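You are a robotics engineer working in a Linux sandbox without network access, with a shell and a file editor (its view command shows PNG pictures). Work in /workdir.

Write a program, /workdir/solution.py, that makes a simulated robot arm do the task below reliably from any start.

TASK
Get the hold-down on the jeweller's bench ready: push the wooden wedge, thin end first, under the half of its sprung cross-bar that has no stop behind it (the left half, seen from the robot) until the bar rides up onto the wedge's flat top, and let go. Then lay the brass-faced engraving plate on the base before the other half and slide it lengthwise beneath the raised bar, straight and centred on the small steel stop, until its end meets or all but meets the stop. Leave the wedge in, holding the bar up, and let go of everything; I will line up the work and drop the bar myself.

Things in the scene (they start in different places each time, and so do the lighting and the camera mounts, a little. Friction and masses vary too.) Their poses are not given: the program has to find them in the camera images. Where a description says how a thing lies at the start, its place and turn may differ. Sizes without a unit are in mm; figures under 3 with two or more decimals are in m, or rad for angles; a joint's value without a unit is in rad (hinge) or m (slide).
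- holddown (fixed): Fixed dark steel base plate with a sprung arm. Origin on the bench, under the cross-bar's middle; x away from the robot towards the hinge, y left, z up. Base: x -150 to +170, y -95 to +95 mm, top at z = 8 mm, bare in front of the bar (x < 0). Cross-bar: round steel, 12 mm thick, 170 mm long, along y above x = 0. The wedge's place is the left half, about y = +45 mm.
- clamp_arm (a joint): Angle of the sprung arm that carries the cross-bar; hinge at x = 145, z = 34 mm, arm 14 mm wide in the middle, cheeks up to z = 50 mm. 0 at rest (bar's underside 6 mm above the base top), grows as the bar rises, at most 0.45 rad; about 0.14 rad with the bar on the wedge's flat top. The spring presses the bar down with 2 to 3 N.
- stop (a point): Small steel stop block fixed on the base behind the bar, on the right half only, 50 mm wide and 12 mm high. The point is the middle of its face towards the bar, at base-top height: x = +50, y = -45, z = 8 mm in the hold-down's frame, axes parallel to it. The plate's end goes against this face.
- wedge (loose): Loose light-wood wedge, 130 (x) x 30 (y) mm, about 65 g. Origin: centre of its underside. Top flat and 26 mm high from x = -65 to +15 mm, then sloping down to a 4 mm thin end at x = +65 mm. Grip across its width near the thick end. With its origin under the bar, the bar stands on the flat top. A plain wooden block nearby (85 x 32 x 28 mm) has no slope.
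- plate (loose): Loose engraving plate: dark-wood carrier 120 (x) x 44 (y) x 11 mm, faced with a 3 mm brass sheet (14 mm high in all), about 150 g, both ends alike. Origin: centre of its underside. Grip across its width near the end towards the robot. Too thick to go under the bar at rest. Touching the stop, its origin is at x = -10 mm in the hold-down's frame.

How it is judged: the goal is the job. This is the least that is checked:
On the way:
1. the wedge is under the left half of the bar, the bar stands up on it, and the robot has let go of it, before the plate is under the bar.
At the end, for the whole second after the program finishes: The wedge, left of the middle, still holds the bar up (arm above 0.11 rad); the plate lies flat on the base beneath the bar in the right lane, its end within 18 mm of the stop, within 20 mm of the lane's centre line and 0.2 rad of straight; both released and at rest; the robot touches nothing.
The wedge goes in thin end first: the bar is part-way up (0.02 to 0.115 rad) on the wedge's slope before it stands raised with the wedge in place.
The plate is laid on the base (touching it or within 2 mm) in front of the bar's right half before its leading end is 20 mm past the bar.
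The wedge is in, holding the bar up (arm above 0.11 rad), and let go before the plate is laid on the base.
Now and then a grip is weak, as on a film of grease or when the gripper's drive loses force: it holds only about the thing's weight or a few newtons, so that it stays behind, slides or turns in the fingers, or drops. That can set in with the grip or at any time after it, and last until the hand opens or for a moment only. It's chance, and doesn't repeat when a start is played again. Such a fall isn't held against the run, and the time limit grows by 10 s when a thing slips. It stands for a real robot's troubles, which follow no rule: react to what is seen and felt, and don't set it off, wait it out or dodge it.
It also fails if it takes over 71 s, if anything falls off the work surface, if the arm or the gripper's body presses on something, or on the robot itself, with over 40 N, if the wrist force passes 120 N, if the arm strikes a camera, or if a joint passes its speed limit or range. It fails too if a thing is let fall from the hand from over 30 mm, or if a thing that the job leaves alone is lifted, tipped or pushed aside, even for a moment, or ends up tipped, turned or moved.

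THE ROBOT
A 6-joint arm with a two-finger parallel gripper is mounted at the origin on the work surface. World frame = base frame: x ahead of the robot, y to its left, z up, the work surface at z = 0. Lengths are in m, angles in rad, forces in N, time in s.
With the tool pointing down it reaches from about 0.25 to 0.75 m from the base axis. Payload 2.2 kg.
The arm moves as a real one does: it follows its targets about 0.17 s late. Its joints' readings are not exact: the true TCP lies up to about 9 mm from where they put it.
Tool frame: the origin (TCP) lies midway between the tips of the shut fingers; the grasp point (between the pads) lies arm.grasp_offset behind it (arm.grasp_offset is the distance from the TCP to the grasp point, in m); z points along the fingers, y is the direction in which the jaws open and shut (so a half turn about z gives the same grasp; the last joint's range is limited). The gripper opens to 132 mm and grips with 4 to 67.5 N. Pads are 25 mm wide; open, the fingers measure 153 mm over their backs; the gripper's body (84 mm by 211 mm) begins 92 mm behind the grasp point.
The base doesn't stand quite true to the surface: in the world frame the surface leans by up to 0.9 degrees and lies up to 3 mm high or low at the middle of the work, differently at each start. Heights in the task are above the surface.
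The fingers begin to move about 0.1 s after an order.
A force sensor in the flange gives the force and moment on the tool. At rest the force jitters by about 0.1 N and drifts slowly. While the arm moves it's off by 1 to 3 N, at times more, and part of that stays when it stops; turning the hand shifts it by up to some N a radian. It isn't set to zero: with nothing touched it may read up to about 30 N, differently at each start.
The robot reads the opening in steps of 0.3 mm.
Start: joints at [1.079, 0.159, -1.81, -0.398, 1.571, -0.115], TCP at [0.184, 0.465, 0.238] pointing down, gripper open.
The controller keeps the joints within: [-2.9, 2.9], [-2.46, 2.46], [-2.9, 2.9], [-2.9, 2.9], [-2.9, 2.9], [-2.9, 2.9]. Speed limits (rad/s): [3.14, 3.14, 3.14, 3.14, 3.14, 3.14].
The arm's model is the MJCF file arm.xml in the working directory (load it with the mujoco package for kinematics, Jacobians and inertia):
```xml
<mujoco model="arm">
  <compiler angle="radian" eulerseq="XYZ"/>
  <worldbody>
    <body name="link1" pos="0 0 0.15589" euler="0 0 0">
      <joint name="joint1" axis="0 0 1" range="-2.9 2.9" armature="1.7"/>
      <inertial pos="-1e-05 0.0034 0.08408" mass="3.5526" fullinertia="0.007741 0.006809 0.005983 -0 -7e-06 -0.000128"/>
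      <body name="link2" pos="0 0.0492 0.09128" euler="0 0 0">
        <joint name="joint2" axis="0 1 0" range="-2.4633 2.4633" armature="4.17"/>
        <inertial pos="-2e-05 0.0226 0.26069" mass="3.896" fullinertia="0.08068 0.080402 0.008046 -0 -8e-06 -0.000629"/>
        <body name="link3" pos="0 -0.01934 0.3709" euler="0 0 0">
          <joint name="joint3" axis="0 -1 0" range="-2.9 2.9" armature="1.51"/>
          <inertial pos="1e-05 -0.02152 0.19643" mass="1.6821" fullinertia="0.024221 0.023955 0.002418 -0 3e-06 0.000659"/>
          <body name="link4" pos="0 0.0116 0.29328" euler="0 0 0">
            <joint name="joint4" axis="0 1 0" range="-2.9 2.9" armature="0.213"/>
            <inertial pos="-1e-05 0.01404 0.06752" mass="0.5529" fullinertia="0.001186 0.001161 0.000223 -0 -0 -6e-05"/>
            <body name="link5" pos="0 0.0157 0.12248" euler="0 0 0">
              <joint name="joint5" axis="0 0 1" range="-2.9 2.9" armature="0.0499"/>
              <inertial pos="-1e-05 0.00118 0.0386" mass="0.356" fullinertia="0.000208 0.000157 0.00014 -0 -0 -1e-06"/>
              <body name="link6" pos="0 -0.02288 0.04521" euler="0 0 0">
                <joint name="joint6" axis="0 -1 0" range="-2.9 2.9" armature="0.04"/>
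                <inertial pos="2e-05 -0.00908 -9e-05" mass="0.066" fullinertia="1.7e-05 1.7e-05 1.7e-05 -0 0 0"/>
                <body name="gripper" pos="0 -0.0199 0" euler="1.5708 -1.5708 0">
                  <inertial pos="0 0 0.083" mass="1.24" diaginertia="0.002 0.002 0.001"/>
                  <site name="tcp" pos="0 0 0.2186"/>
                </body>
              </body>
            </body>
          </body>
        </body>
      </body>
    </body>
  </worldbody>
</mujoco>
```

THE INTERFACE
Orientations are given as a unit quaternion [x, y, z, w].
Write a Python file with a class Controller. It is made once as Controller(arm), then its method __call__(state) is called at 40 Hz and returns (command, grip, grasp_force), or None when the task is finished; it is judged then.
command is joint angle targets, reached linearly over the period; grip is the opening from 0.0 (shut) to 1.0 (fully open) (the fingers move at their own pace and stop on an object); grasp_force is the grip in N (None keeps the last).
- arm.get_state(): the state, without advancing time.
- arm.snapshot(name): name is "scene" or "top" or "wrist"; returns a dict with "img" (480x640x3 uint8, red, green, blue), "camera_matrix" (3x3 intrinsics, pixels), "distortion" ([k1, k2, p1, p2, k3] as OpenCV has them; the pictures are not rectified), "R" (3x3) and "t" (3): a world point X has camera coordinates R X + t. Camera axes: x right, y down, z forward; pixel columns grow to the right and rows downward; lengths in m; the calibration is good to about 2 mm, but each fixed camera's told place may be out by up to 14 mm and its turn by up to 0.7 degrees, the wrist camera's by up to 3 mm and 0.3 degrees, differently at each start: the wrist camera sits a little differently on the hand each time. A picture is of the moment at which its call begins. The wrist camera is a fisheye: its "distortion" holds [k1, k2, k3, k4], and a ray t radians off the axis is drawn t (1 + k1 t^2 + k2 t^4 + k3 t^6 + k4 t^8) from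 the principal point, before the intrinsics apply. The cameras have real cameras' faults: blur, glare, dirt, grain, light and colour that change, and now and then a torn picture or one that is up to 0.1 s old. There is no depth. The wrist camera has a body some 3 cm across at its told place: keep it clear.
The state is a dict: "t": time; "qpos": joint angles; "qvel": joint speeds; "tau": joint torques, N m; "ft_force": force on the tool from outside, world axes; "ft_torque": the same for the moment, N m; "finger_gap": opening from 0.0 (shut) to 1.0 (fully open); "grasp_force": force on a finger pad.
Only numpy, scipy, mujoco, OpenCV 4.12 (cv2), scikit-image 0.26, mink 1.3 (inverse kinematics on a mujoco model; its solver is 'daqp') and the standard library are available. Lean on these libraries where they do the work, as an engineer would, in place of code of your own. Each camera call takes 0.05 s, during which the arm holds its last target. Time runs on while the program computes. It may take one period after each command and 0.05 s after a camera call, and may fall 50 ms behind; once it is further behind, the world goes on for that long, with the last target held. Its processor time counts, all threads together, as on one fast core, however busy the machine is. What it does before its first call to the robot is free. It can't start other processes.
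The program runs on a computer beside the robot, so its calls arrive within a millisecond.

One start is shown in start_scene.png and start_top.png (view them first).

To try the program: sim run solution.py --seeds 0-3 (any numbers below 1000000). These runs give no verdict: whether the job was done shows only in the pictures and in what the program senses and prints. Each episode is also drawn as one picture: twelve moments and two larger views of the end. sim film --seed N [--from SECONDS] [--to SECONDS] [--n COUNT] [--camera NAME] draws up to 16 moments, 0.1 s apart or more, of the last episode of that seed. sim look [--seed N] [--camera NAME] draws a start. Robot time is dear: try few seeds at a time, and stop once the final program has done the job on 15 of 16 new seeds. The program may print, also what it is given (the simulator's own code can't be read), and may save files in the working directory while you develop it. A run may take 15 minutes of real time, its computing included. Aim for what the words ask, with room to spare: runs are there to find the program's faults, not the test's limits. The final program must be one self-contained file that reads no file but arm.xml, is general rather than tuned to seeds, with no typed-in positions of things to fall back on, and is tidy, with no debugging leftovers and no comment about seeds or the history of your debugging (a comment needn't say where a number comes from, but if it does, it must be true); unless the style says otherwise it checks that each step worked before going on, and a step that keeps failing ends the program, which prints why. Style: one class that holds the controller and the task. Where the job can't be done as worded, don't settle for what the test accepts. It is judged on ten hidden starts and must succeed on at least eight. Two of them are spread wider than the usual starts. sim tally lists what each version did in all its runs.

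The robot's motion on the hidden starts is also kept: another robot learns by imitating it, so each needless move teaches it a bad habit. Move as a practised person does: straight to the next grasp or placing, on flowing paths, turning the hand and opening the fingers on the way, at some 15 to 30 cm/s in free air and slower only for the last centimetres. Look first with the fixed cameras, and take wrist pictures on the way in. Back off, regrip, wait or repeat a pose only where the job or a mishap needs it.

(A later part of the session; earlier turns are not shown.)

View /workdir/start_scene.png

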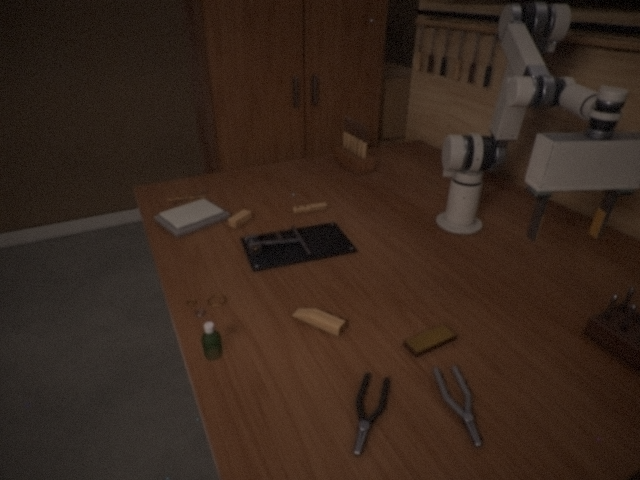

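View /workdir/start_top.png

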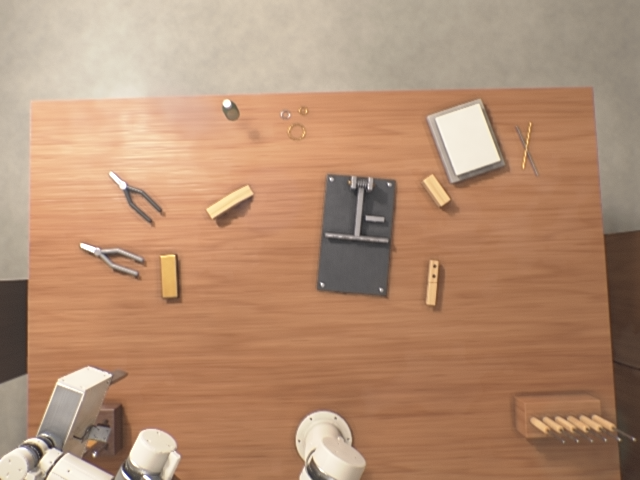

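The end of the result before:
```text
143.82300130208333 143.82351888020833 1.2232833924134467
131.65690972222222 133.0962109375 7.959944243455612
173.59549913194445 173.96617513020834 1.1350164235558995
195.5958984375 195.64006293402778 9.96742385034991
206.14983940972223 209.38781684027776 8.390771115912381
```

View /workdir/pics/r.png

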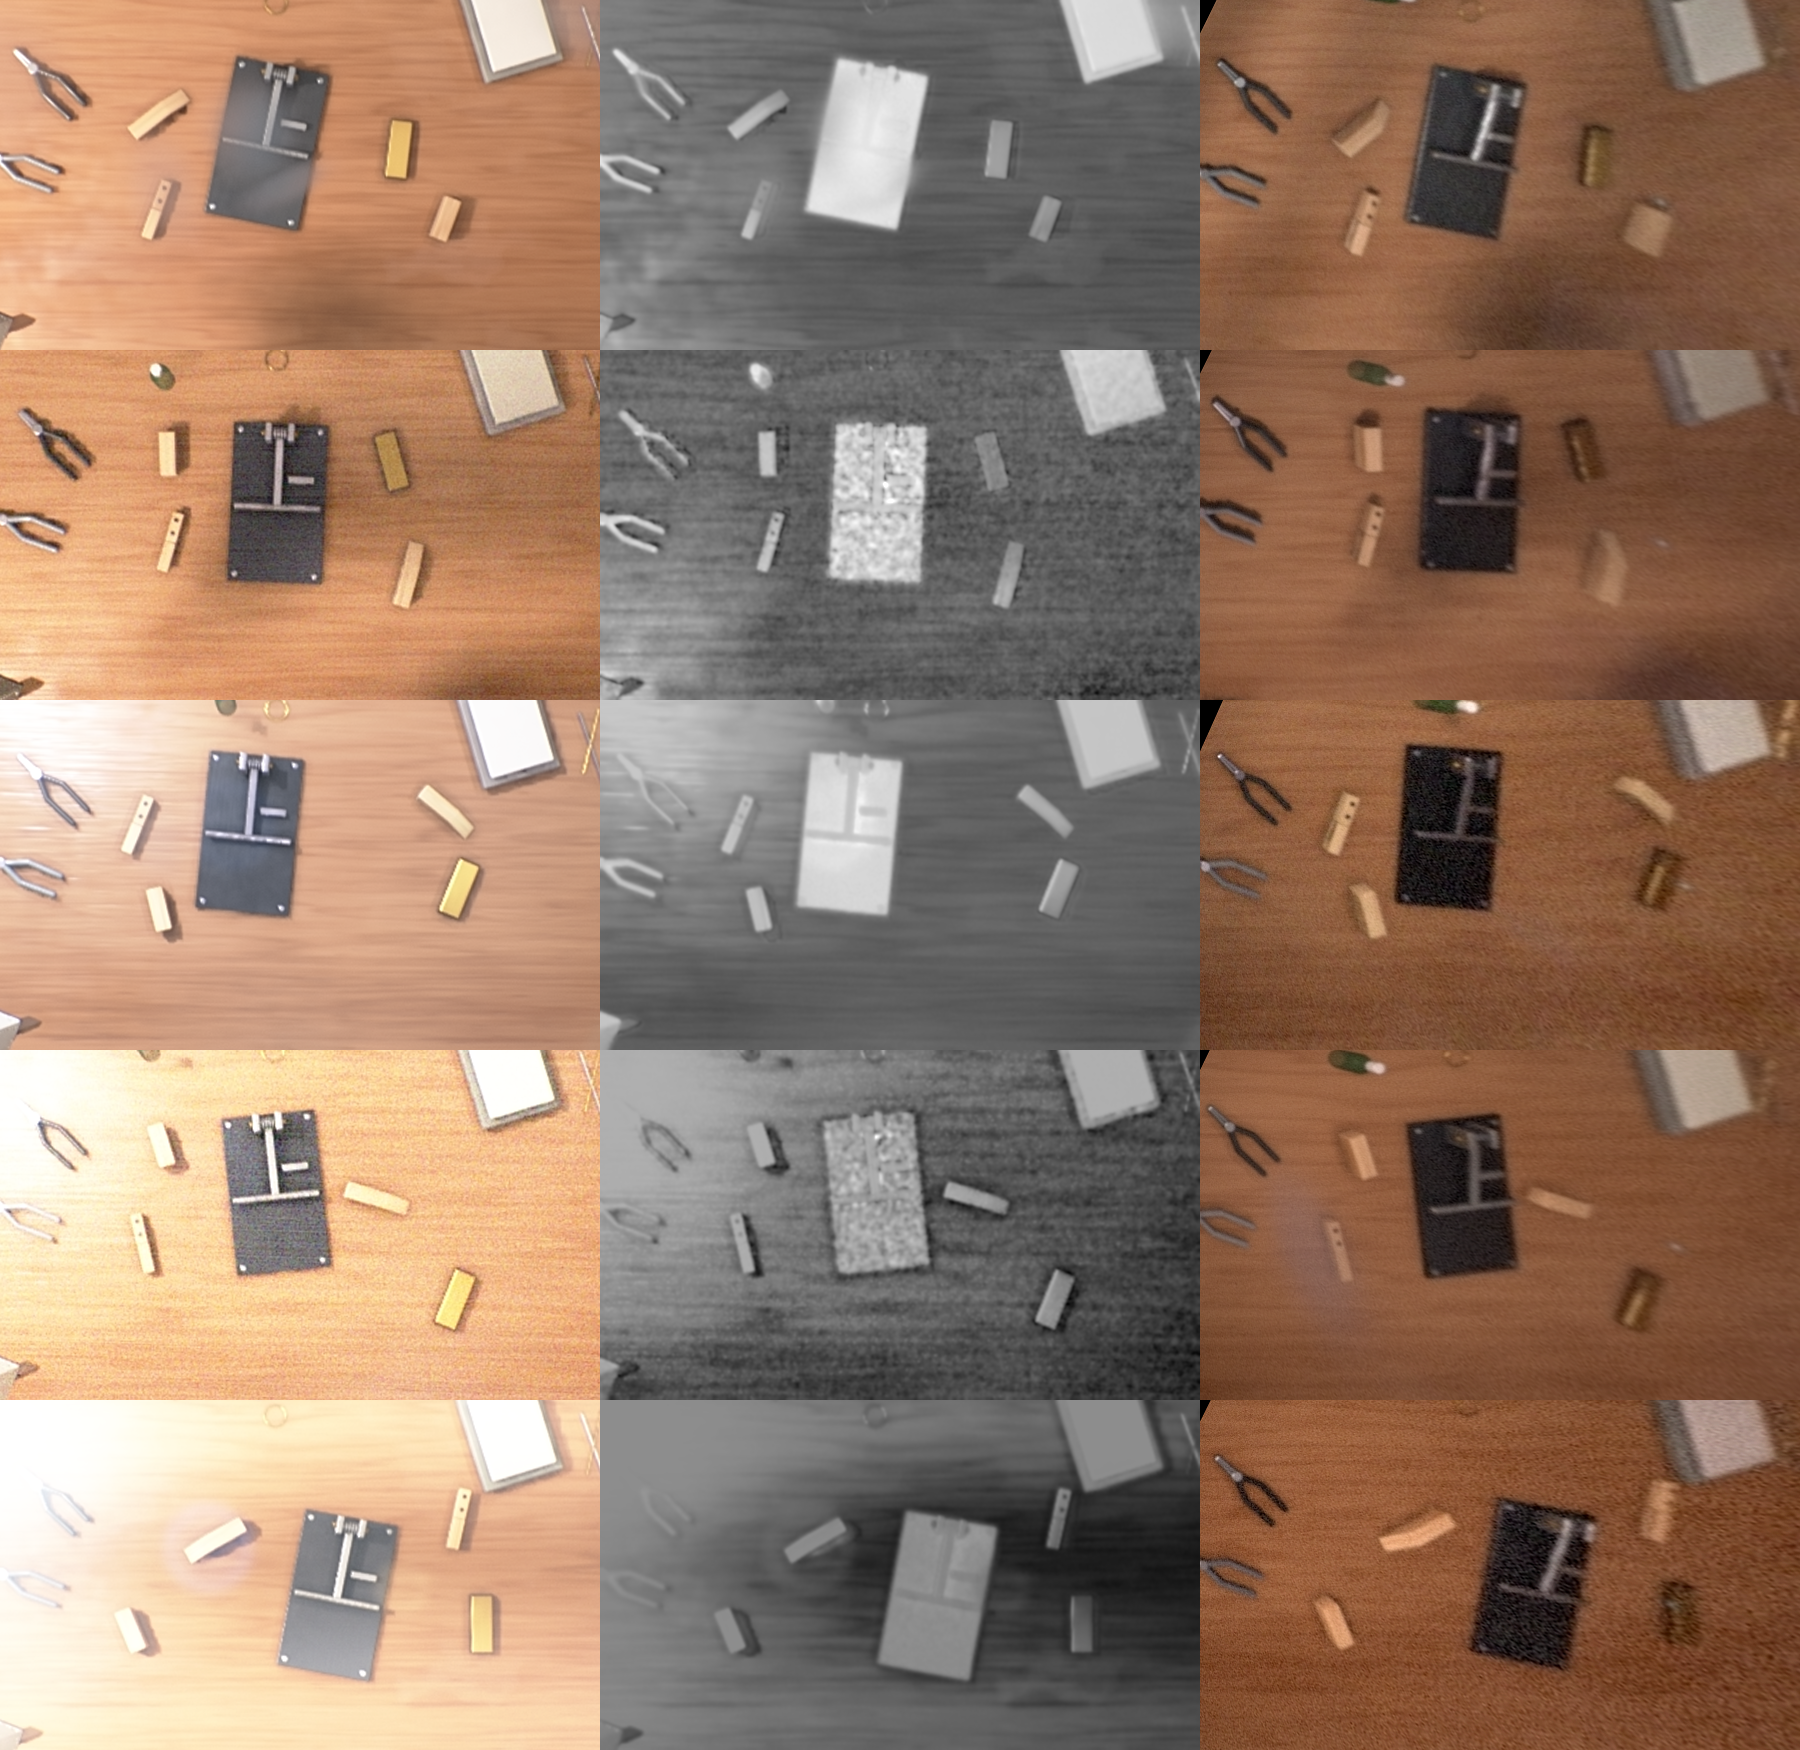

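```bash
cd /workdir; cat > dev/grab.py <<'E'
import pickle, time, numpy as np
class Controller:
    def __init__(s, arm):
        s.arm=arm
    def __call__(s, st):
        d={'st':st}
        for n in ['top','scene','wrist','top2','scene2','scene3']:
            d[n]=s.arm.snapshot(n.rstrip('23'))
        name='/workdir/data/g_%d.pkl'%time.time_ns()
        pickle.dump(d,open(name,'wb'))
        print(name)
        return None
E
sim run dev/grab.py --seeds 12-39 | grep -E "seed|g_" | awk '/^seed/{s=$2+0} /g_/{printf "mv %s /workdir/data/s%03d.pkl\n",$1,s}' | sh
cd data; i=0; for n in 8731237480 7404865840 8875615063 8732128460 81883155686 83353458468 82992583350 83474296000 85842731606 86971435111 87618306977 87533801133; do mv g_*$n.pkl $(printf s%03d.pkl $i); i=$((i+1)); done; ls; cd ..
python - <<'E'
import pickle,glob,cv2,numpy as np
D=[pickle.load(open(f,'rb')) for f in sorted(glob.glob('data/s*'))]
a=np.median([d['wrist']['img'] for d in D],0).astype('u1')
ims=[a,D[0]['wrist']['img'],D[8]['wrist']['img']]
cv2.imwrite('pics/f.png',np.vstack([cv2.resize(i[250:410,:,::-1],None,fx=3,fy=3,interpolation=cv2.INTER_CUBIC) for i in ims]))
import mujoco
m=mujoco.MjModel.from_xml_path('arm.xml');d=mujoco.MjData(m)
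np.set_printoptions(precision=5,suppress=True)
for x in D[:3]:
    d.qpos[:]=x['st']['qpos'];mujoco.mj_kinematics(m,d)
    R=d.site_xmat[0].reshape(3,3);p=d.site_xpos[0];c=x['wrist']
    print(p,R,'\ncam',R.T@(-c['R'].T@c['t']-p),c['R']@R)
E
```

View /workdir/pics/f.png

```text
s000.pkl
s001.pkl
s002.pkl
s003.pkl
s004.pkl
s005.pkl
s006.pkl
s007.pkl
s008.pkl
s009.pkl
s010.pkl
s011.pkl
s012.pkl
s013.pkl
s014.pkl
s015.pkl
s016.pkl
s017.pkl
s018.pkl
s019.pkl
s020.pkl
s021.pkl
s022.pkl
s023.pkl
s024.pkl
s025.pkl
s026.pkl
s027.pkl
s028.pkl
s029.pkl
s030.pkl
s031.pkl
s032.pkl
s033.pkl
s034.pkl
s035.pkl
s036.pkl
s037.pkl
s038.pkl
s039.pkl
[0.18376 0.4645  0.23762] [[ 0.36793  0.92985 -0.00101]
 [ 0.92985 -0.36793 -0.00187]
 [-0.00211 -0.00025 -1.     ]] 
cam [ 0.07328  0.00527 -0.19958] [[-0.00143  1.       0.00165]
 [-0.9729  -0.00101 -0.23124]
 [-0.23124 -0.00194  0.9729 ]]
[0.18374 0.4645  0.23762] [[ 0.36793  0.92985 -0.00102]
 [ 0.92985 -0.36794 -0.00187]
 [-0.00212 -0.00026 -1.     ]] 
cam [ 0.07328  0.00527 -0.19959] [[-0.00141  1.       0.00165]
 [-0.9729  -0.00099 -0.23123]
 [-0.23123 -0.00193  0.9729 ]]
[0.18375 0.4645  0.23761] [[ 0.36794  0.92985 -0.00101]
 [ 0.92985 -0.36794 -0.00189]
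 [-0.00213 -0.00025 -1.     ]] 
cam [ 0.07328  0.00528 -0.19958] [[-0.00142  1.       0.00166]
 [-0.9729  -0.001   -0.23122]
 [-0.23122 -0.00194  0.9729 ]]
```

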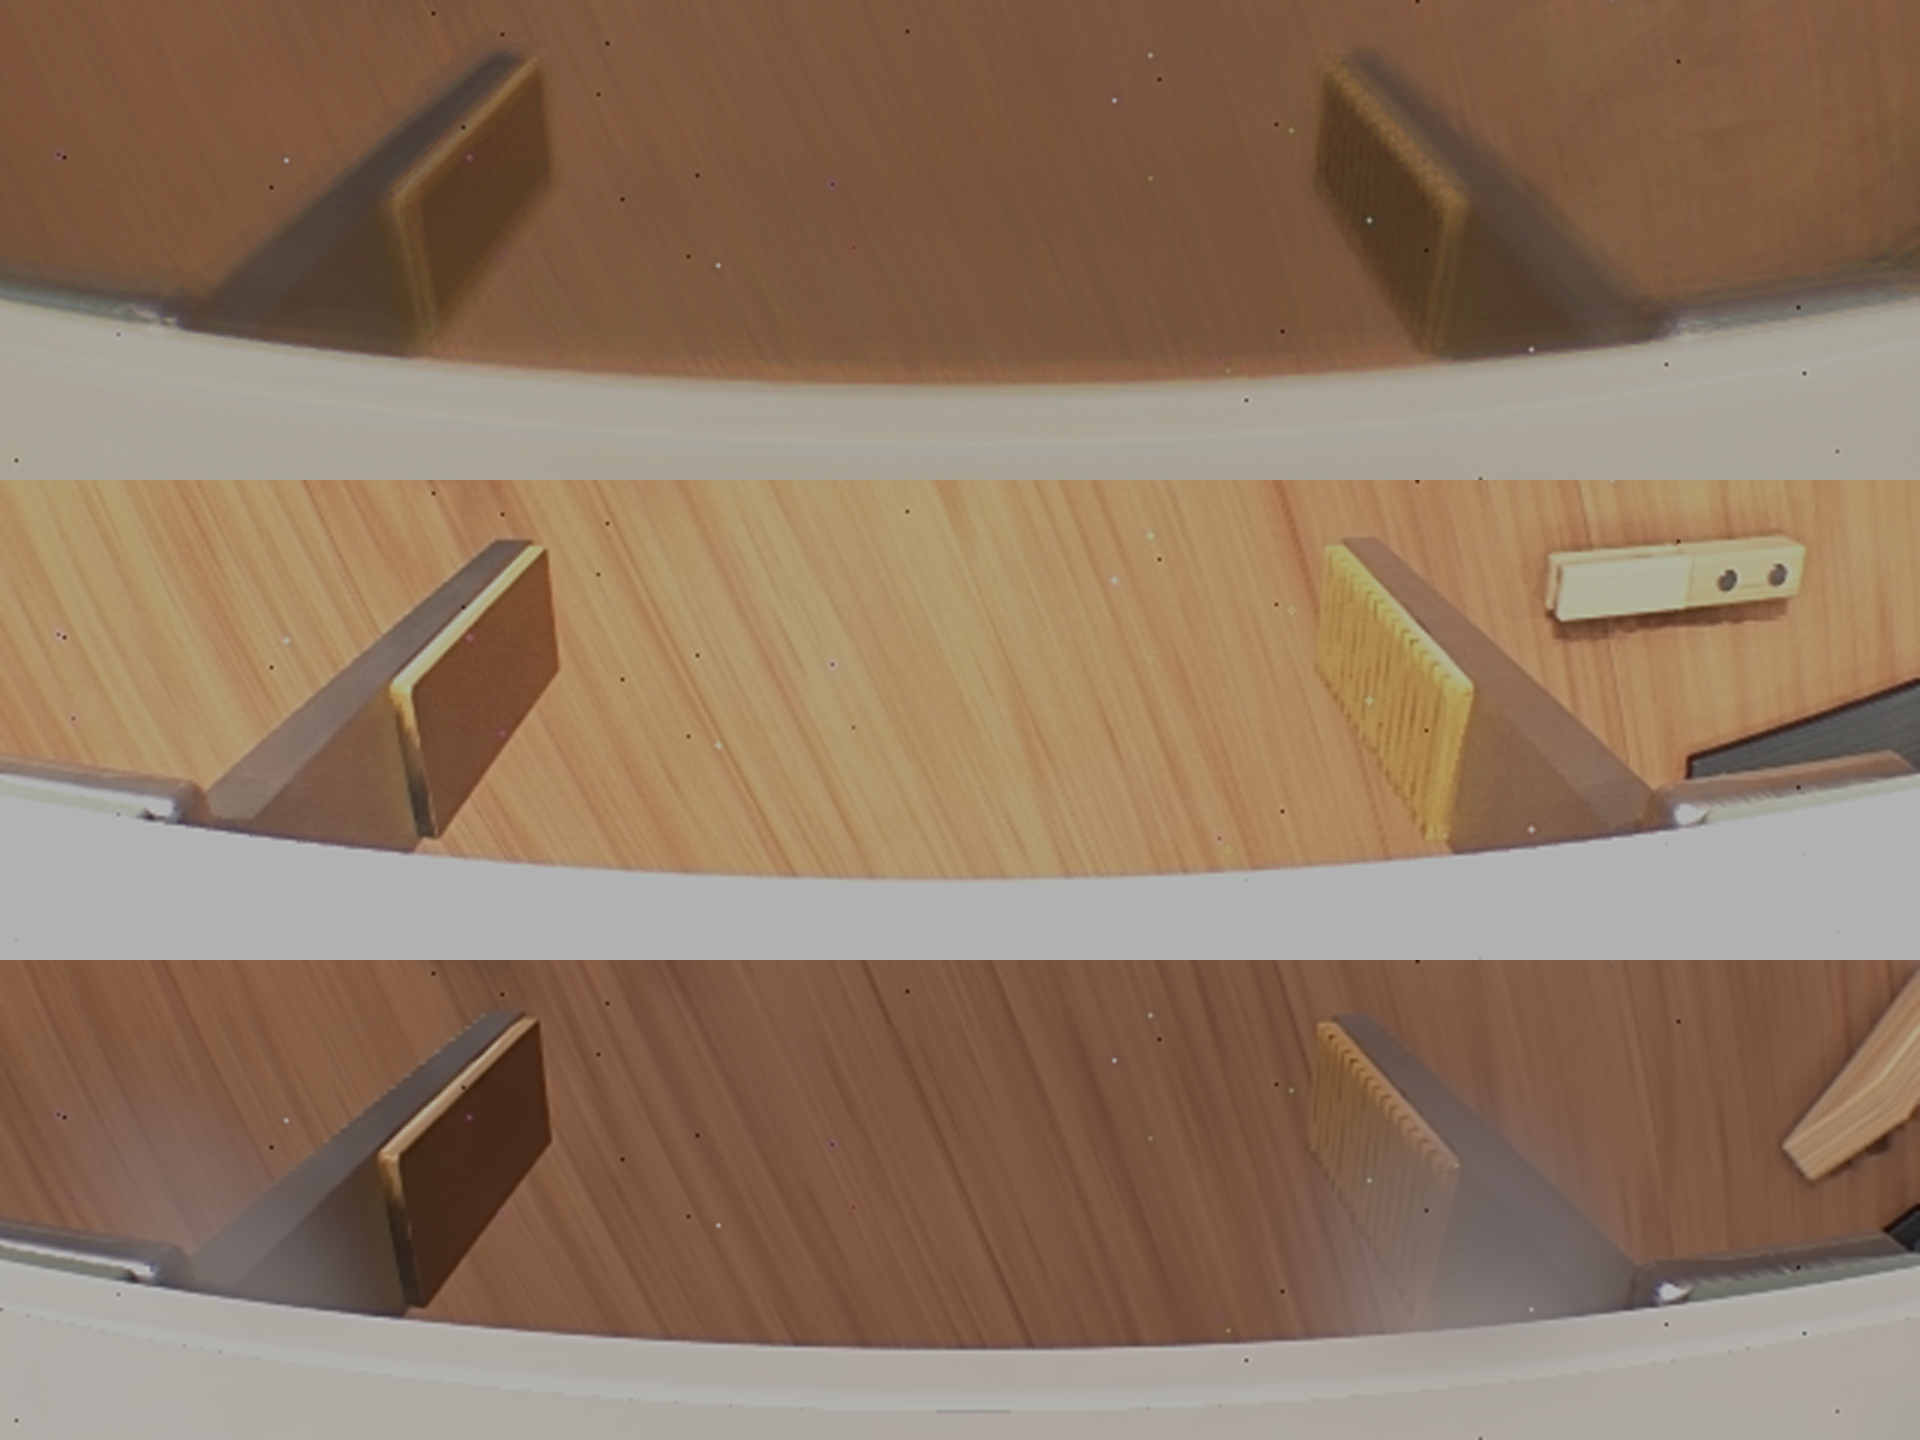

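```bash
cd /workdir; cat > dev/vis.py <<'E'
import itertools
from types import SimpleNamespace as NS
import cv2, numpy as np
from scipy.spatial.transform import Rotation
cv2.setNumThreads(1)
MM=1e-3
def frame(x=0.,y=0.,z=0.,yaw=0.,pitch=0.):
    T=np.eye(4);T[:3,:3]=Rotation.from_euler('ZY',[yaw,pitch]).as_matrix();T[:3,3]=x,y,z;return T
def heading(T): return np.arctan2(T[1,0],T[0,0])
def apply(T,P): return P@T[:3,:3].T+T[:3,3]
def prism(profile,y0,y1,tint,crease=0.5,weight=1.,piece=25.):
    xz=np.array(profile,float);n=len(xz)
    near=np.insert(xz,1,y0,axis=1)*MM;far=np.insert(xz,1,y1,axis=1)*MM
    d=np.roll(near,-1,0)-near
    nor=np.cross(d,[0,1,0]);nor/=np.linalg.norm(nor,axis=1)[:,None]
    mid=(near.mean(0)+far.mean(0))/2
    nor*=np.sign(((near-mid)*nor).sum(1))[:,None]
    edges=[]
    for i in range(n):
        j=(i+1)%n
        edges+=[(near[i],near[j],nor[i],(0,-1,0)),(far[i],far[j],nor[i],(0,1,0)),(near[i],far[i],nor[i-1],nor[i])]
    rows=[]
    for a,b,n1,n2 in edges:
        L=np.linalg.norm(b-a);k=max(1,round(L/(piece*MM)))
        for i in range(k): rows.append((a+(b-a)*i/k,a+(b-a)*(i+1)/k,n1,n2))
    a,b,n1,n2=map(np.array,zip(*rows))
    return NS(a=a,b=b,n1=n1,n2=n2,mid=mid,corners=np.vstack([near,far]),tint=np.array(tint,'f4'),crease=crease,weight=weight)
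def box(x0,x1,y0,y1,z0,z1,*a,**k): return prism([(x0,z0),(x1,z0),(x1,z1),(x0,z1)],y0,y1,*a,**k)
WOOD=(0.15,1,0);
WEDGE=[prism([(-65,0),(65,0),(65,4),(15,26),(-65,26)],-15,15,WOOD)]
BLOCK=[box(-42.5,42.5,-16,16,0,28,WOOD)]
PEG=[box(-60,60,-12,12,0,18,WOOD)]
PLATE=[box(-60,60,-22,22,0,11,(-1,0,0),crease=0,weight=.5),box(-59,59,-21,21,13,14,(0,.7,.7),crease=0)]
BASE=[box(-150,170,-95,95,0,8,(-.3,1,-.3),crease=0,piece=40)]
def make_view(shots,fisheye=False):
    s=shots[0]
    img=s['img'].astype('f4') if len(shots)==1 else np.mean([x['img'] for x in shots],0,dtype='f4')
    T=np.eye(4);T[:3,:3]=s['R'];T[:3,3]=s['t']
    return NS(img=img,T=T,K=np.array(s['camera_matrix']),dist=np.array(s['distortion']),fisheye=fisheye,layers={},hidden=None)
def layer(v,sig):
    if sig not in v.layers:
        r,g,b=cv2.split(cv2.GaussianBlur(v.img,(0,0),sig)+np.float32(6))
        v.layers[sig]=cv2.merge([np.log(r+g+b)*4,(g-r)/(g+r)*30,(g-b)/(g+b)*10])
    return v.layers[sig]
def pixels(v,C):
    z=np.maximum(C[...,2],1e-3);x=C[...,0]/z;y=C[...,1]/z;r2=x*x+y*y;k=[float(a) for a in v.dist]
    if v.fisheye:
        r=np.sqrt(r2)+1e-9;t=np.arctan(r);t2=t*t
        s=t*(1+t2*(k[0]+t2*(k[1]+t2*(k[2]+t2*k[3]))))/r;x,y=x*s,y*s
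    else:
        s=1+r2*(k[0]+r2*(k[1]+r2*k[4]))
        x,y=x*s+2*k[2]*x*y+k[3]*(r2+2*x*x),y*s+k[2]*(r2+2*y*y)+2*k[3]*x*y
    return np.stack([x*float(v.K[0,0])+float(v.K[0,2]),y*float(v.K[1,1])+float(v.K[1,2])],-1)
def project(v,P): return pixels(v,apply(v.T,P))
def outline(v,shape,T):
    M=v.T@T;eye=np.linalg.inv(M)[:3,3];out=[]
    for p in shape:
        s1=((eye-p.a)*p.n1).sum(1)>0;s2=((eye-p.a)*p.n2).sum(1)>0
        rim=s1^s2;w=np.where(rim,1,s1*p.crease)*p.weight;k=w>0
        P=p.a[k,None]+(p.b-p.a)[k,None]*np.array([.125,.375,.625,.875])[:,None]
        uv=pixels(v,apply(M,P));d=uv[:,-1]-uv[:,0];L=np.linalg.norm(d,axis=1)+1e-6
        n=d[:,::-1]*[1,-1]/L[:,None]
        n*=np.sign(((pixels(v,apply(M,p.mid))-uv.mean(1))*n).sum(1))[:,None]
        ok=((uv>4)&(uv<[635,475])).all((1,2))
        if v.hidden is not None:
            ij=np.clip(uv,0,[639,479]).astype(int);ok&=~v.hidden[ij[...,1],ij[...,0]].any(1)
        out.append((P[ok],n[ok],(w[k]*L)[ok],(rim[k,None]*p.tint)[ok]))
    return [np.concatenate(x).astype('f4') for x in zip(*out)]
def match(v,edges,Ts,sig):
    P,n,w,tint=edges
    if not len(w): return np.zeros(len(Ts))
    M=(v.T@Ts).astype('f4')
    uv=pixels(v,P.reshape(-1,3)@M[:,:3,:3].transpose(0,2,1)+M[:,None,:3,3])
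    off=np.repeat(n,4,0)*np.float32(0.5+sig);F=layer(v,sig)
    d=cv2.remap(F,uv+off,None,cv2.INTER_LINEAR,borderMode=cv2.BORDER_REPLICATE)-cv2.remap(F,uv-off,None,cv2.INTER_LINEAR,borderMode=cv2.BORDER_REPLICATE)
    d=d.reshape(len(Ts),-1,4,3);d=(d[:,:,0]+d[:,:,1]+d[:,:,2]+d[:,:,3])/4
    signed=np.einsum('nmc,mc->nm',d,tint);size=np.sqrt(np.einsum('nmc,nmc->nm',d,d))
    return (0.5*np.arctan(size)+0.5*np.arctan(signed))@w/w.sum()
def moves(*axes):
    g=np.array(list(itertools.product(*axes)),float)
    D=np.tile(np.eye(4),(len(g),1,1));D[:,:3,3]=g[:,:3];c,s=np.cos(g[:,3]),np.sin(g[:,3])
    D[:,0,0]=c;D[:,0,1]=-s;D[:,1,0]=s;D[:,1,1]=c
    return D
def span(r,step): k=round(r/step);return np.arange(-k,k+1)*step
def fit(v,shape,T,reach,turn,step,sigs=(2,1,1,.7,.7),lever=0.05):
    e=outline(v,shape,T)
    Ts=T@moves(span(reach,step),span(reach,step),[0],span(turn,step/lever))
    T=Ts[match(v,e,Ts,sigs[0]).argmax()]
    e=outline(v,shape,T)
    for s in sigs[1:]:
        step*=.55;a=np.array([-step,0,step])
        Ts=T@moves(a,a,[0],a/lever*bool(turn));sc=match(v,e,Ts,s);T=Ts[sc.argmax()]
    return T,sc.max()
def rectify(v,F,z,res):
    xs=np.arange(.12,.88,res);ys=np.arange(-.62,.62,res)
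    X,Y=np.meshgrid(xs,ys,indexing='ij')
    return cv2.remap(F,project(v,np.stack([X,Y,X*0+z],-1)).astype('f4'),None,cv2.INTER_LINEAR,borderMode=cv2.BORDER_REPLICATE),xs,ys
def rectangles(F,xs,ys,L,W,rim,yaws,count):
    res=xs[1]-xs[0];k=int(np.hypot(L/2+rim,W/2+rim)/res)+1
    X,Y=np.mgrid[-k:k+1,-k:k+1]*res;R=[]
    for a in yaws:
        u=abs(X*np.cos(a)+Y*np.sin(a))-L/2;w=abs(Y*np.cos(a)-X*np.sin(a))-W/2
        d=np.maximum(u,w);i=(d<0)&(d>-2*rim);o=(d>0)&(d<rim)
        R.append(cv2.filter2D(F,-1,(i/i.sum()-o/o.sum()).astype('f4')))
    R=np.array(R);best=R.max(0);out=[]
    for _ in range(count):
        i,j=np.unravel_index(best.argmax(),best.shape)
        out.append((xs[i],ys[j],yaws[R[:,i,j].argmax()],best[i,j]))
        cv2.circle(best,(int(j),int(i)),int(.06/res),-1e3,-1)
    return out
def draw(img,v,shape,T,col,k=1,o=(0,0)):
    P,n,w,t=outline(v,shape,T)
    for p in project(v,apply(T,P.reshape(-1,3))): cv2.circle(img,tuple(int(round(a*16)) for a in (p-o+.5)*k-.5),12,col,-1,cv2.LINE_AA,4)
E
cat > dev/t1.py <<'E'
import sys,pickle,glob,time;sys.path.insert(0,'dev')
from vis import *
tiles=[]
for f in sorted(glob.glob('data/s*')):
    d=pickle.load(open(f,'rb'));t0=time.time()
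    top=make_view([d[k] for k in d if k[:3]=='top']);sc=make_view([d[k] for k in d if k[:3]=='sce'])
    F,xs,ys=rectify(top,layer(top,1),.015,.004)
    x,y,a,_=rectangles(F[...,1]-F[...,0],xs,ys,.32,.19,.02,np.arange(-.8,.81,.08),1)[0]
    H,hs=fit(top,BASE,frame(x,y,0,a)@frame(-.01),.01,.06,.003,lever=.15)
    H2,_=fit(sc,BASE,H,.045,0,.005,lever=.15)
    sc.T=sc.T@H2@np.linalg.inv(H)
    C=F[...,1].copy()
    X,Y=np.meshgrid(xs,ys,indexing='ij');loc=apply(np.linalg.inv(H),np.stack([X,Y,X*0],-1))
    C-=cv2.resize(cv2.medianBlur(np.clip(C*12+200,0,255).astype('u1'),41).astype('f4'),C.shape[::-1])/12-200/12
    C[(abs(loc[...,0]-.01)<.168)&(abs(loc[...,1])<.103)]=0
    C=np.arctan(C/1.5)
    cands=rectangles(C,xs,ys,.12,.034,.012,np.arange(0,np.pi,np.pi/18),9)
    print(f,np.round([*H[:2,3],heading(H),hs],3),np.round(H2[:2,3]-H[:2,3],3))
    res=[]
    for x,y,a,s in cands:
        r=[]
        for sh,da in [(WEDGE,0),(WEDGE,np.pi),(PLATE,0),(BLOCK,0),(PEG,0)]:
            T,s1=fit(top,sh,frame(x,y,0,a+da),.012,.12,.004,(1.5,1,.7,.7,.7))
            T2,s2=fit(sc,sh,T,.009,0,.003,(1,1,1,1))
            r.append((T,s1,s2,T2))
        res.append(r)
    W=sorted([(r[k][1]+r[k][2],i,k) for i,r in enumerate(res) for k in (0,1)],reverse=True)
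    Pl=sorted([(r[2][1]+r[2][2],i) for i,r in enumerate(res)],reverse=True)
    _,i,k=W[0]
    print('   W',np.round([*res[i][k][0][:2,3],heading(res[i][k][0])],2),'dir',np.round([res[i][k][j]-res[i][1-k][j] for j in (1,2)],2),[(round(float(s),2),i) for s,i,k in W[:4]],'alt',np.round([res[i][j][1]+res[i][j][2] for j in (2,3,4)],2),'P',np.round([*res[Pl[0][1]][2][0][:2,3],heading(res[Pl[0][1]][2][0])],2),[(round(float(s),2),i) for s,i in Pl[:3]],round(time.time()-t0,2))
    im=np.ascontiguousarray(d['top']['img'][...,::-1])
    draw(im,top,WEDGE,res[i][k][0],(255,0,0));draw(im,top,PLATE,res[Pl[0][1]][2][0],(0,0,255));draw(im,top,BASE,H,(0,255,0))
    c=project(sc,res[i][k][3][:3,3]).astype(int)-[45,40]
    cr=sc.img[c[1]:c[1]+70,c[0]:c[0]+90,::-1];cr=cv2.resize(np.clip(cr*230/cr.max(),0,255).astype('u1'),None,fx=2,fy=2,interpolation=cv2.INTER_CUBIC)
    cr2=cr.copy();draw(cr2,sc,WEDGE,res[i][k][3],(255,0,0),2,c)
    tiles.append(np.hstack([im[100:380,130:490],np.vstack([cr,cr2])]))
for n in range(2):cv2.imwrite(f'pics/d{n}.png',np.vstack([np.hstack(tiles[i:i+4]) for i in range(n*20,n*20+20,4)]))
E
python dev/t1.py
```

View /workdir/pics/d0.png

```text
data/s000.pkl [ 0.555  0.069 -0.2    1.169] [-0.024 -0.013]
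   W [ 0.62  0.28 -0.93] dir [0.03 0.22] [(1.65, 0), (1.4, 0), (1.24, 5), (1.23, 6)] alt [0.92 1.46 1.45] P [ 0.55 -0.2  -0.12] [(1.47, 1), (0.97, 4), (0.96, 6)] 0.33
data/s001.pkl [0.532 0.145 0.178 1.189] [ 0.022 -0.01 ]
   W [0.31 0.33 1.84] dir [0.09 0.22] [(1.92, 1), (1.61, 1), (1.42, 0), (1.35, 0)] alt [1.1  1.74 1.53] P [ 0.55  0.38 -0.07] [(1.58, 3), (1.1, 5), (1.1, 1)] 0.32
data/s002.pkl [ 0.576 -0.014 -0.17   1.209] [-0.008  0.026]
   W [ 0.47 -0.19  0.74] dir [0.03 0.13] [(1.85, 1), (1.69, 1), (1.49, 4), (1.31, 4)] alt [0.93 1.61 1.61] P [0.58 0.19 2.39] [(1.44, 2), (1.21, 0), (0.93, 1)] 0.31
data/s003.pkl [0.508 0.043 0.034 1.163] [0.008 0.01 ]
   W [0.59 0.34 1.23] dir [0.07 0.15] [(2.17, 1), (1.96, 1), (1.51, 4), (1.51, 4)] alt [1.26 1.97 1.95] P [0.45 0.35 0.04] [(1.66, 0), (1.26, 1), (1.03, 5)] 0.32
data/s004.pkl [ 0.549  0.05  -0.181  1.151] [-0.001 -0.014]
   W [ 0.44 -0.33  2.37] dir [0.05 0.19] [(1.78, 2), (1.55, 2), (1.37, 0), (1.29, 1)] alt [0.94 1.57 1.34] P [0.41 0.32 0.03] [(1.67, 0), (1.03, 4), (1.02, 3)] 0.3
data/s005.pkl [ 0.575  0.103 -0.097  1.126] [-0.001 -0.021]
   W [ 0.63 -0.29 -2.27] dir [0.05 0.12] [(1.67, 0), (1.5, 0), (1.36, 1), (1.22, 1)] alt [1.   1.56 1.73] P [ 0.47 -0.32  2.76] [(1.48, 4), (1.01, 1), (1.0, 0)] 0.3
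data/s006.pkl [ 0.536  0.046 -0.047  1.149] [ 0.014 -0.003]
   W [ 0.4  -0.22 -0.27] dir [0.01 0.15] [(1.6, 2), (1.44, 2), (1.35, 4), (1.34, 0)] alt [0.85 1.41 1.31] P [ 0.63 -0.18  0.27] [(1.37, 8), (1.21, 4), (0.99, 1)] 0.3
data/s007.pkl [ 0.509  0.047 -0.106  1.177] [-0.014  0.005]
   W [ 0.46  0.23 -0.72] dir [0.02 0.18] [(1.85, 1), (1.65, 1), (1.5, 0), (1.48, 0)] alt [0.98 1.67 1.51] P [ 0.54  0.35 -0.1 ] [(1.81, 0), (1.0, 7), (0.98, 1)] 0.3
data/s008.pkl [0.559 0.032 0.105 1.178] [ 0.001 -0.001]
   W [ 0.54  0.22 -2.64] dir [0.02 0.25] [(1.88, 0), (1.61, 0), (1.51, 1), (1.45, 1)] alt [1.1  1.73 1.49] P [0.49 0.39 2.75] [(1.79, 1), (1.1, 0), (0.97, 4)] 0.3
data/s009.pkl [0.556 0.048 0.105 1.037] [-0.021  0.002]
   W [ 0.55 -0.15 -1.86] dir [0.02 0.17] [(1.88, 0), (1.69, 0), (1.25, 1), (1.23, 1)] alt [0.86 1.84 1.73] P [ 0.35 -0.31  2.77] [(1.38, 1), (0.87, 5), (0.86, 0)] 0.3
data/s010.pkl [ 0.541 -0.037 -0.148  1.194] [-0.004  0.008]
   W [ 0.58  0.21 -2.1 ] dir [0.02 0.17] [(2.0, 0), (1.81, 0), (1.43, 4), (1.32, 3)] alt [1.09 1.93 1.76] P [0.36 0.24 0.01] [(1.7, 1), (1.12, 5), (1.09, 0)] 0.3
data/s011.pkl [ 0.451 -0.073 -0.185  1.062] [ 0.007 -0.012]
   W [0.57 0.17 2.09] dir [0.   0.27] [(1.73, 2), (1.45, 2), (1.43, 0), (1.31, 0)] alt [0.91 1.44 1.4 ] P [ 0.4  -0.36  0.01] [(1.41, 1), (1.08, 4), (1.06, 0)] 0.3
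data/s012.pkl [ 0.52   0.161 -0.134  1.197] [-0.001 -0.006]
   W [ 0.67 -0.19 -2.09] dir [0.02 0.16] [(1.68, 1), (1.51, 1), (1.25, 5), (1.23, 7)] alt [1.02 1.58 1.64] P [0.33 0.34 3.01] [(1.46, 2), (1.17, 0), (1.11, 7)] 0.31
data/s013.pkl [ 0.624  0.09  -0.099  1.155] [-0.024 -0.013]
   W [ 0.5  -0.24 -0.02] dir [0.01 0.19] [(1.72, 2), (1.52, 2), (1.16, 6), (1.16, 6)] alt [0.83 1.5  1.36] P [ 0.6  -0.4  -0.03] [(1.41, 6), (0.93, 8), (0.91, 5)] 0.3
data/s014.pkl [ 0.553 -0.104  0.152  1.161] [0.012 0.001]
   W [0.56 0.22 2.13] dir [0.01 0.25] [(1.89, 0), (1.62, 0), (1.28, 2), (1.26, 2)] alt [0.97 1.46 1.57] P [0.48 0.55 1.2 ] [(1.0, 7), (0.97, 0), (0.82, 5)] 0.3
data/s015.pkl [ 0.554 -0.034 -0.178  1.166] [-0.004  0.01 ]
   W [ 0.36  0.24 -2.17] dir [0.02 0.17] [(1.72, 0), (1.53, 0), (1.2, 6), (1.2, 4)] alt [0.95 1.63 1.47] P [ 0.6  -0.29  0.18] [(1.25, 7), (0.95, 0), (0.88, 4)] 0.3
data/s016.pkl [ 0.523 -0.027 -0.065  1.184] [0.021 0.038]
   W [ 0.51 -0.2  -0.34] dir [0.02 0.14] [(1.73, 0), (1.56, 0), (1.17, 7), (1.15, 2)] alt [0.99 1.46 1.52] P [0.31 0.37 0.66] [(1.34, 2), (1.06, 1), (0.99, 0)] 0.3
data/s017.pkl [ 0.527 -0.059 -0.054  1.131] [ 0.025 -0.014]
   W [0.56 0.35 0.02] dir [0.02 0.28] [(1.77, 0), (1.47, 0), (1.24, 1), (1.24, 1)] alt [0.96 1.52 1.51] P [ 0.48  0.25 -0.03] [(1.59, 1), (1.01, 4), (0.96, 0)] 0.3
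data/s018.pkl [ 0.529 -0.037 -0.168  1.023] [-0.006  0.011]
   W [0.61 0.33 2.34] dir [0.06 0.21] [(1.72, 4), (1.44, 4), (1.32, 0), (1.29, 0)] alt [1.   1.43 1.48] P [0.41 0.34 0.46] [(1.64, 0), (1.1, 6), (1.0, 4)] 0.3
data/s019.pkl [ 0.591  0.057 -0.169  1.176] [-0.021 -0.015]
   W [ 0.43  0.35 -0.2 ] dir [0.03 0.23] [(1.58, 0), (1.32, 0), (1.24, 7), (1.22, 5)] alt [0.8  1.27 1.39] P [ 0.56 -0.19  0.  ] [(1.44, 4), (1.11, 5), (0.92, 2)] 0.3
data/s020.pkl [ 0.49  -0.032  0.012  1.225] [-0.009 -0.003]
   W [0.6  0.2  1.06] dir [0.04 0.15] [(2.09, 1), (1.9, 1), (1.27, 3), (1.27, 7)] alt [1.11 1.87 1.67] P [ 0.74 -0.39  0.31] [(1.14, 3), (1.11, 1), (1.06, 0)] 0.29
data/s021.pkl [ 0.549  0.057 -0.17   1.198] [-0.014 -0.021]
   W [ 0.68  0.25 -2.21] dir [0.03 0.15] [(1.72, 0), (1.54, 0), (1.27, 3), (1.18, 3)] alt [0.99 1.59 1.45] P [ 0.52 -0.36  0.29] [(1.3, 4), (1.0, 5), (0.99, 0)] 0.29
data/s022.pkl [ 0.488 -0.11   0.054  1.17 ] [-0.013  0.015]
   W [0.39 0.21 1.41] dir [0.04 0.19] [(1.79, 1), (1.57, 1), (1.33, 5), (1.33, 5)] alt [1.01 1.54 1.62] P [ 0.56 -0.37  2.48] [(1.48, 6), (1.1, 3), (1.01, 1)] 0.3
data/s023.pkl [ 0.583 -0.089 -0.169  1.118] [-0.012  0.015]
   W [ 0.56  0.19 -0.34] dir [0.01 0.2 ] [(1.8, 0), (1.6, 0), (1.25, 8), (1.23, 4)] alt [0.94 1.59 1.53] P [ 0.48 -0.31  0.05] [(1.47, 3), (1.07, 4), (1.06, 1)] 0.3
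data/s024.pkl [0.536 0.062 0.003 1.145] [ 0.008 -0.019]
   W [ 0.44 -0.3   2.02] dir [0.04 0.19] [(1.84, 2), (1.6, 2), (1.42, 1), (1.33, 1)] alt [1.07 1.6  1.61] P [0.48 0.3  2.77] [(1.68, 1), (1.11, 0), (1.07, 2)] 0.3
data/s025.pkl [ 0.52  -0.126 -0.041  1.107] [-0.006  0.003]
   W [0.45 0.31 1.93] dir [0.1  0.23] [(1.86, 0), (1.53, 0), (1.34, 1), (1.32, 1)] alt [0.85 1.65 1.53] P [0.61 0.22 0.41] [(1.61, 1), (1.02, 3), (0.86, 6)] 0.3
data/s026.pkl [0.516 0.09  0.077 1.148] [0.023 0.016]
   W [ 0.51 -0.23  0.82] dir [0.03 0.14] [(1.79, 0), (1.62, 0), (1.2, 5), (1.13, 1)] alt [0.87 1.56 1.54] P [0.57 0.28 0.17] [(1.57, 3), (0.96, 5), (0.91, 7)] 0.3
data/s027.pkl [ 0.514  0.002 -0.069  1.198] [-0.004  0.021]
   W [ 0.59  0.2  -0.57] dir [0.01 0.18] [(1.82, 0), (1.63, 0), (1.43, 4), (1.43, 4)] alt [1.04 1.65 1.64] P [0.44 0.26 0.01] [(1.22, 1), (1.22, 6), (1.04, 0)] 0.3
data/s028.pkl [ 0.542  0.139 -0.176  1.21 ] [0.002 0.002]
   W [ 0.32 -0.3  -2.06] dir [0.08 0.17] [(1.73, 2), (1.48, 2), (1.4, 8), (1.38, 8)] alt [0.85 1.66 1.42] P [ 0.55 -0.26  0.6 ] [(1.38, 6), (1.21, 8), (1.15, 0)] 0.3
data/s029.pkl [ 0.469 -0.051 -0.088  1.155] [ 0.01  -0.008]
   W [ 0.42  0.37 -1.69] dir [0.02 0.1 ] [(1.52, 0), (1.4, 0), (1.18, 1), (1.07, 1)] alt [0.86 1.42 1.54] P [ 0.57 -0.24 -0.11] [(1.21, 7), (0.89, 2), (0.86, 0)] 0.3
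data/s030.pkl [ 0.495 -0.027  0.044  1.152] [0.004 0.001]
   W [ 0.36 -0.32 -1.93] dir [0.07 0.17] [(1.84, 0), (1.6, 0), (1.29, 1), (1.28, 1)] alt [1.1  1.61 1.72] P [0.54 0.18 0.44] [(1.68, 1), (1.1, 0), (0.86, 4)] 0.31
data/s031.pkl [ 0.621 -0.15  -0.02   1.138] [-0.017 -0.024]
   W [0.5  0.31 0.36] dir [0.02 0.25] [(1.93, 0), (1.66, 0), (1.36, 2), (1.25, 1)] alt [1.07 1.66 1.58] P [ 0.75 -0.37  0.3 ] [(1.11, 3), (1.07, 0), (1.05, 1)] 0.31
data/s032.pkl [ 0.499 -0.046 -0.071  1.172] [-0.024 -0.046]
   W [0.45 0.22 2.6 ] dir [0.02 0.17] [(1.78, 0), (1.59, 0), (1.23, 1), (1.21, 7)] alt [0.91 1.59 1.48] P [0.62 0.27 0.18] [(1.6, 1), (1.07, 2), (1.05, 4)] 0.31
data/s033.pkl [ 0.492 -0.04  -0.106  1.226] [-0.013 -0.003]
   W [0.43 0.33 1.4 ] dir [0.08 0.15] [(1.74, 0), (1.51, 0), (1.28, 6), (1.28, 6)] alt [1.14 1.4  1.72] P [0.6  0.2  2.89] [(1.52, 2), (1.18, 8), (1.14, 0)] 0.31
data/s034.pkl [0.525 0.04  0.062 1.133] [0.009 0.002]
   W [ 0.66  0.25 -1.03] dir [0.03 0.05] [(1.75, 0), (1.67, 0), (1.43, 1), (1.35, 7)] alt [1.33 1.45 1.88] P [ 0.39  0.29 -0.07] [(1.76, 1), (1.33, 0), (1.08, 4)] 0.31
data/s035.pkl [0.472 0.015 0.185 1.216] [-0.011 -0.028]
   W [0.55 0.38 1.93] dir [0.09 0.25] [(1.68, 0), (1.34, 0), (1.23, 2), (1.22, 6)] alt [1.02 1.43 1.56] P [ 0.58 -0.35  2.71] [(1.41, 5), (1.06, 4), (1.02, 0)] 0.31
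data/s036.pkl [ 0.576 -0.003 -0.039  1.177] [-0.01   0.016]
   W [ 0.44 -0.42  2.58] dir [0.07 0.16] [(1.81, 2), (1.58, 2), (1.26, 1), (1.18, 0)] alt [1.02 1.48 1.53] P [ 0.56 -0.27  0.26] [(1.37, 8), (1.04, 0), (1.02, 2)] 0.31
data/s037.pkl [0.579 0.032 0.086 1.143] [-0.01   0.007]
   W [ 0.61 -0.39 -2.01] dir [0.07 0.14] [(1.86, 1), (1.65, 1), (1.38, 0), (1.23, 0)] alt [1.27 1.87 1.71] P [ 0.43 -0.42  0.29] [(1.48, 3), (1.27, 1), (1.03, 2)] 0.31
data/s038.pkl [0.54  0.054 0.053 1.167] [-0.023 -0.033]
   W [0.45 0.37 2.13] dir [0.09 0.21] [(1.86, 0), (1.56, 0), (1.29, 1), (1.21, 6)] alt [1.07 1.67 1.54] P [ 0.42 -0.16 -0.11] [(1.3, 5), (1.07, 0), (1.04, 8)] 0.34
data/s039.pkl [ 0.514  0.115 -0.077  1.131] [0.001 0.002]
   W [ 0.36  0.37 -2.97] dir [0.03 0.19] [(1.5, 0), (1.28, 0), (1.18, 4), (1.17, 4)] alt [0.96 1.28 1.48] P [ 0.74 -0.38  0.32] [(1.06, 7), (0.98, 1), (0.96, 0)] 0.36
```

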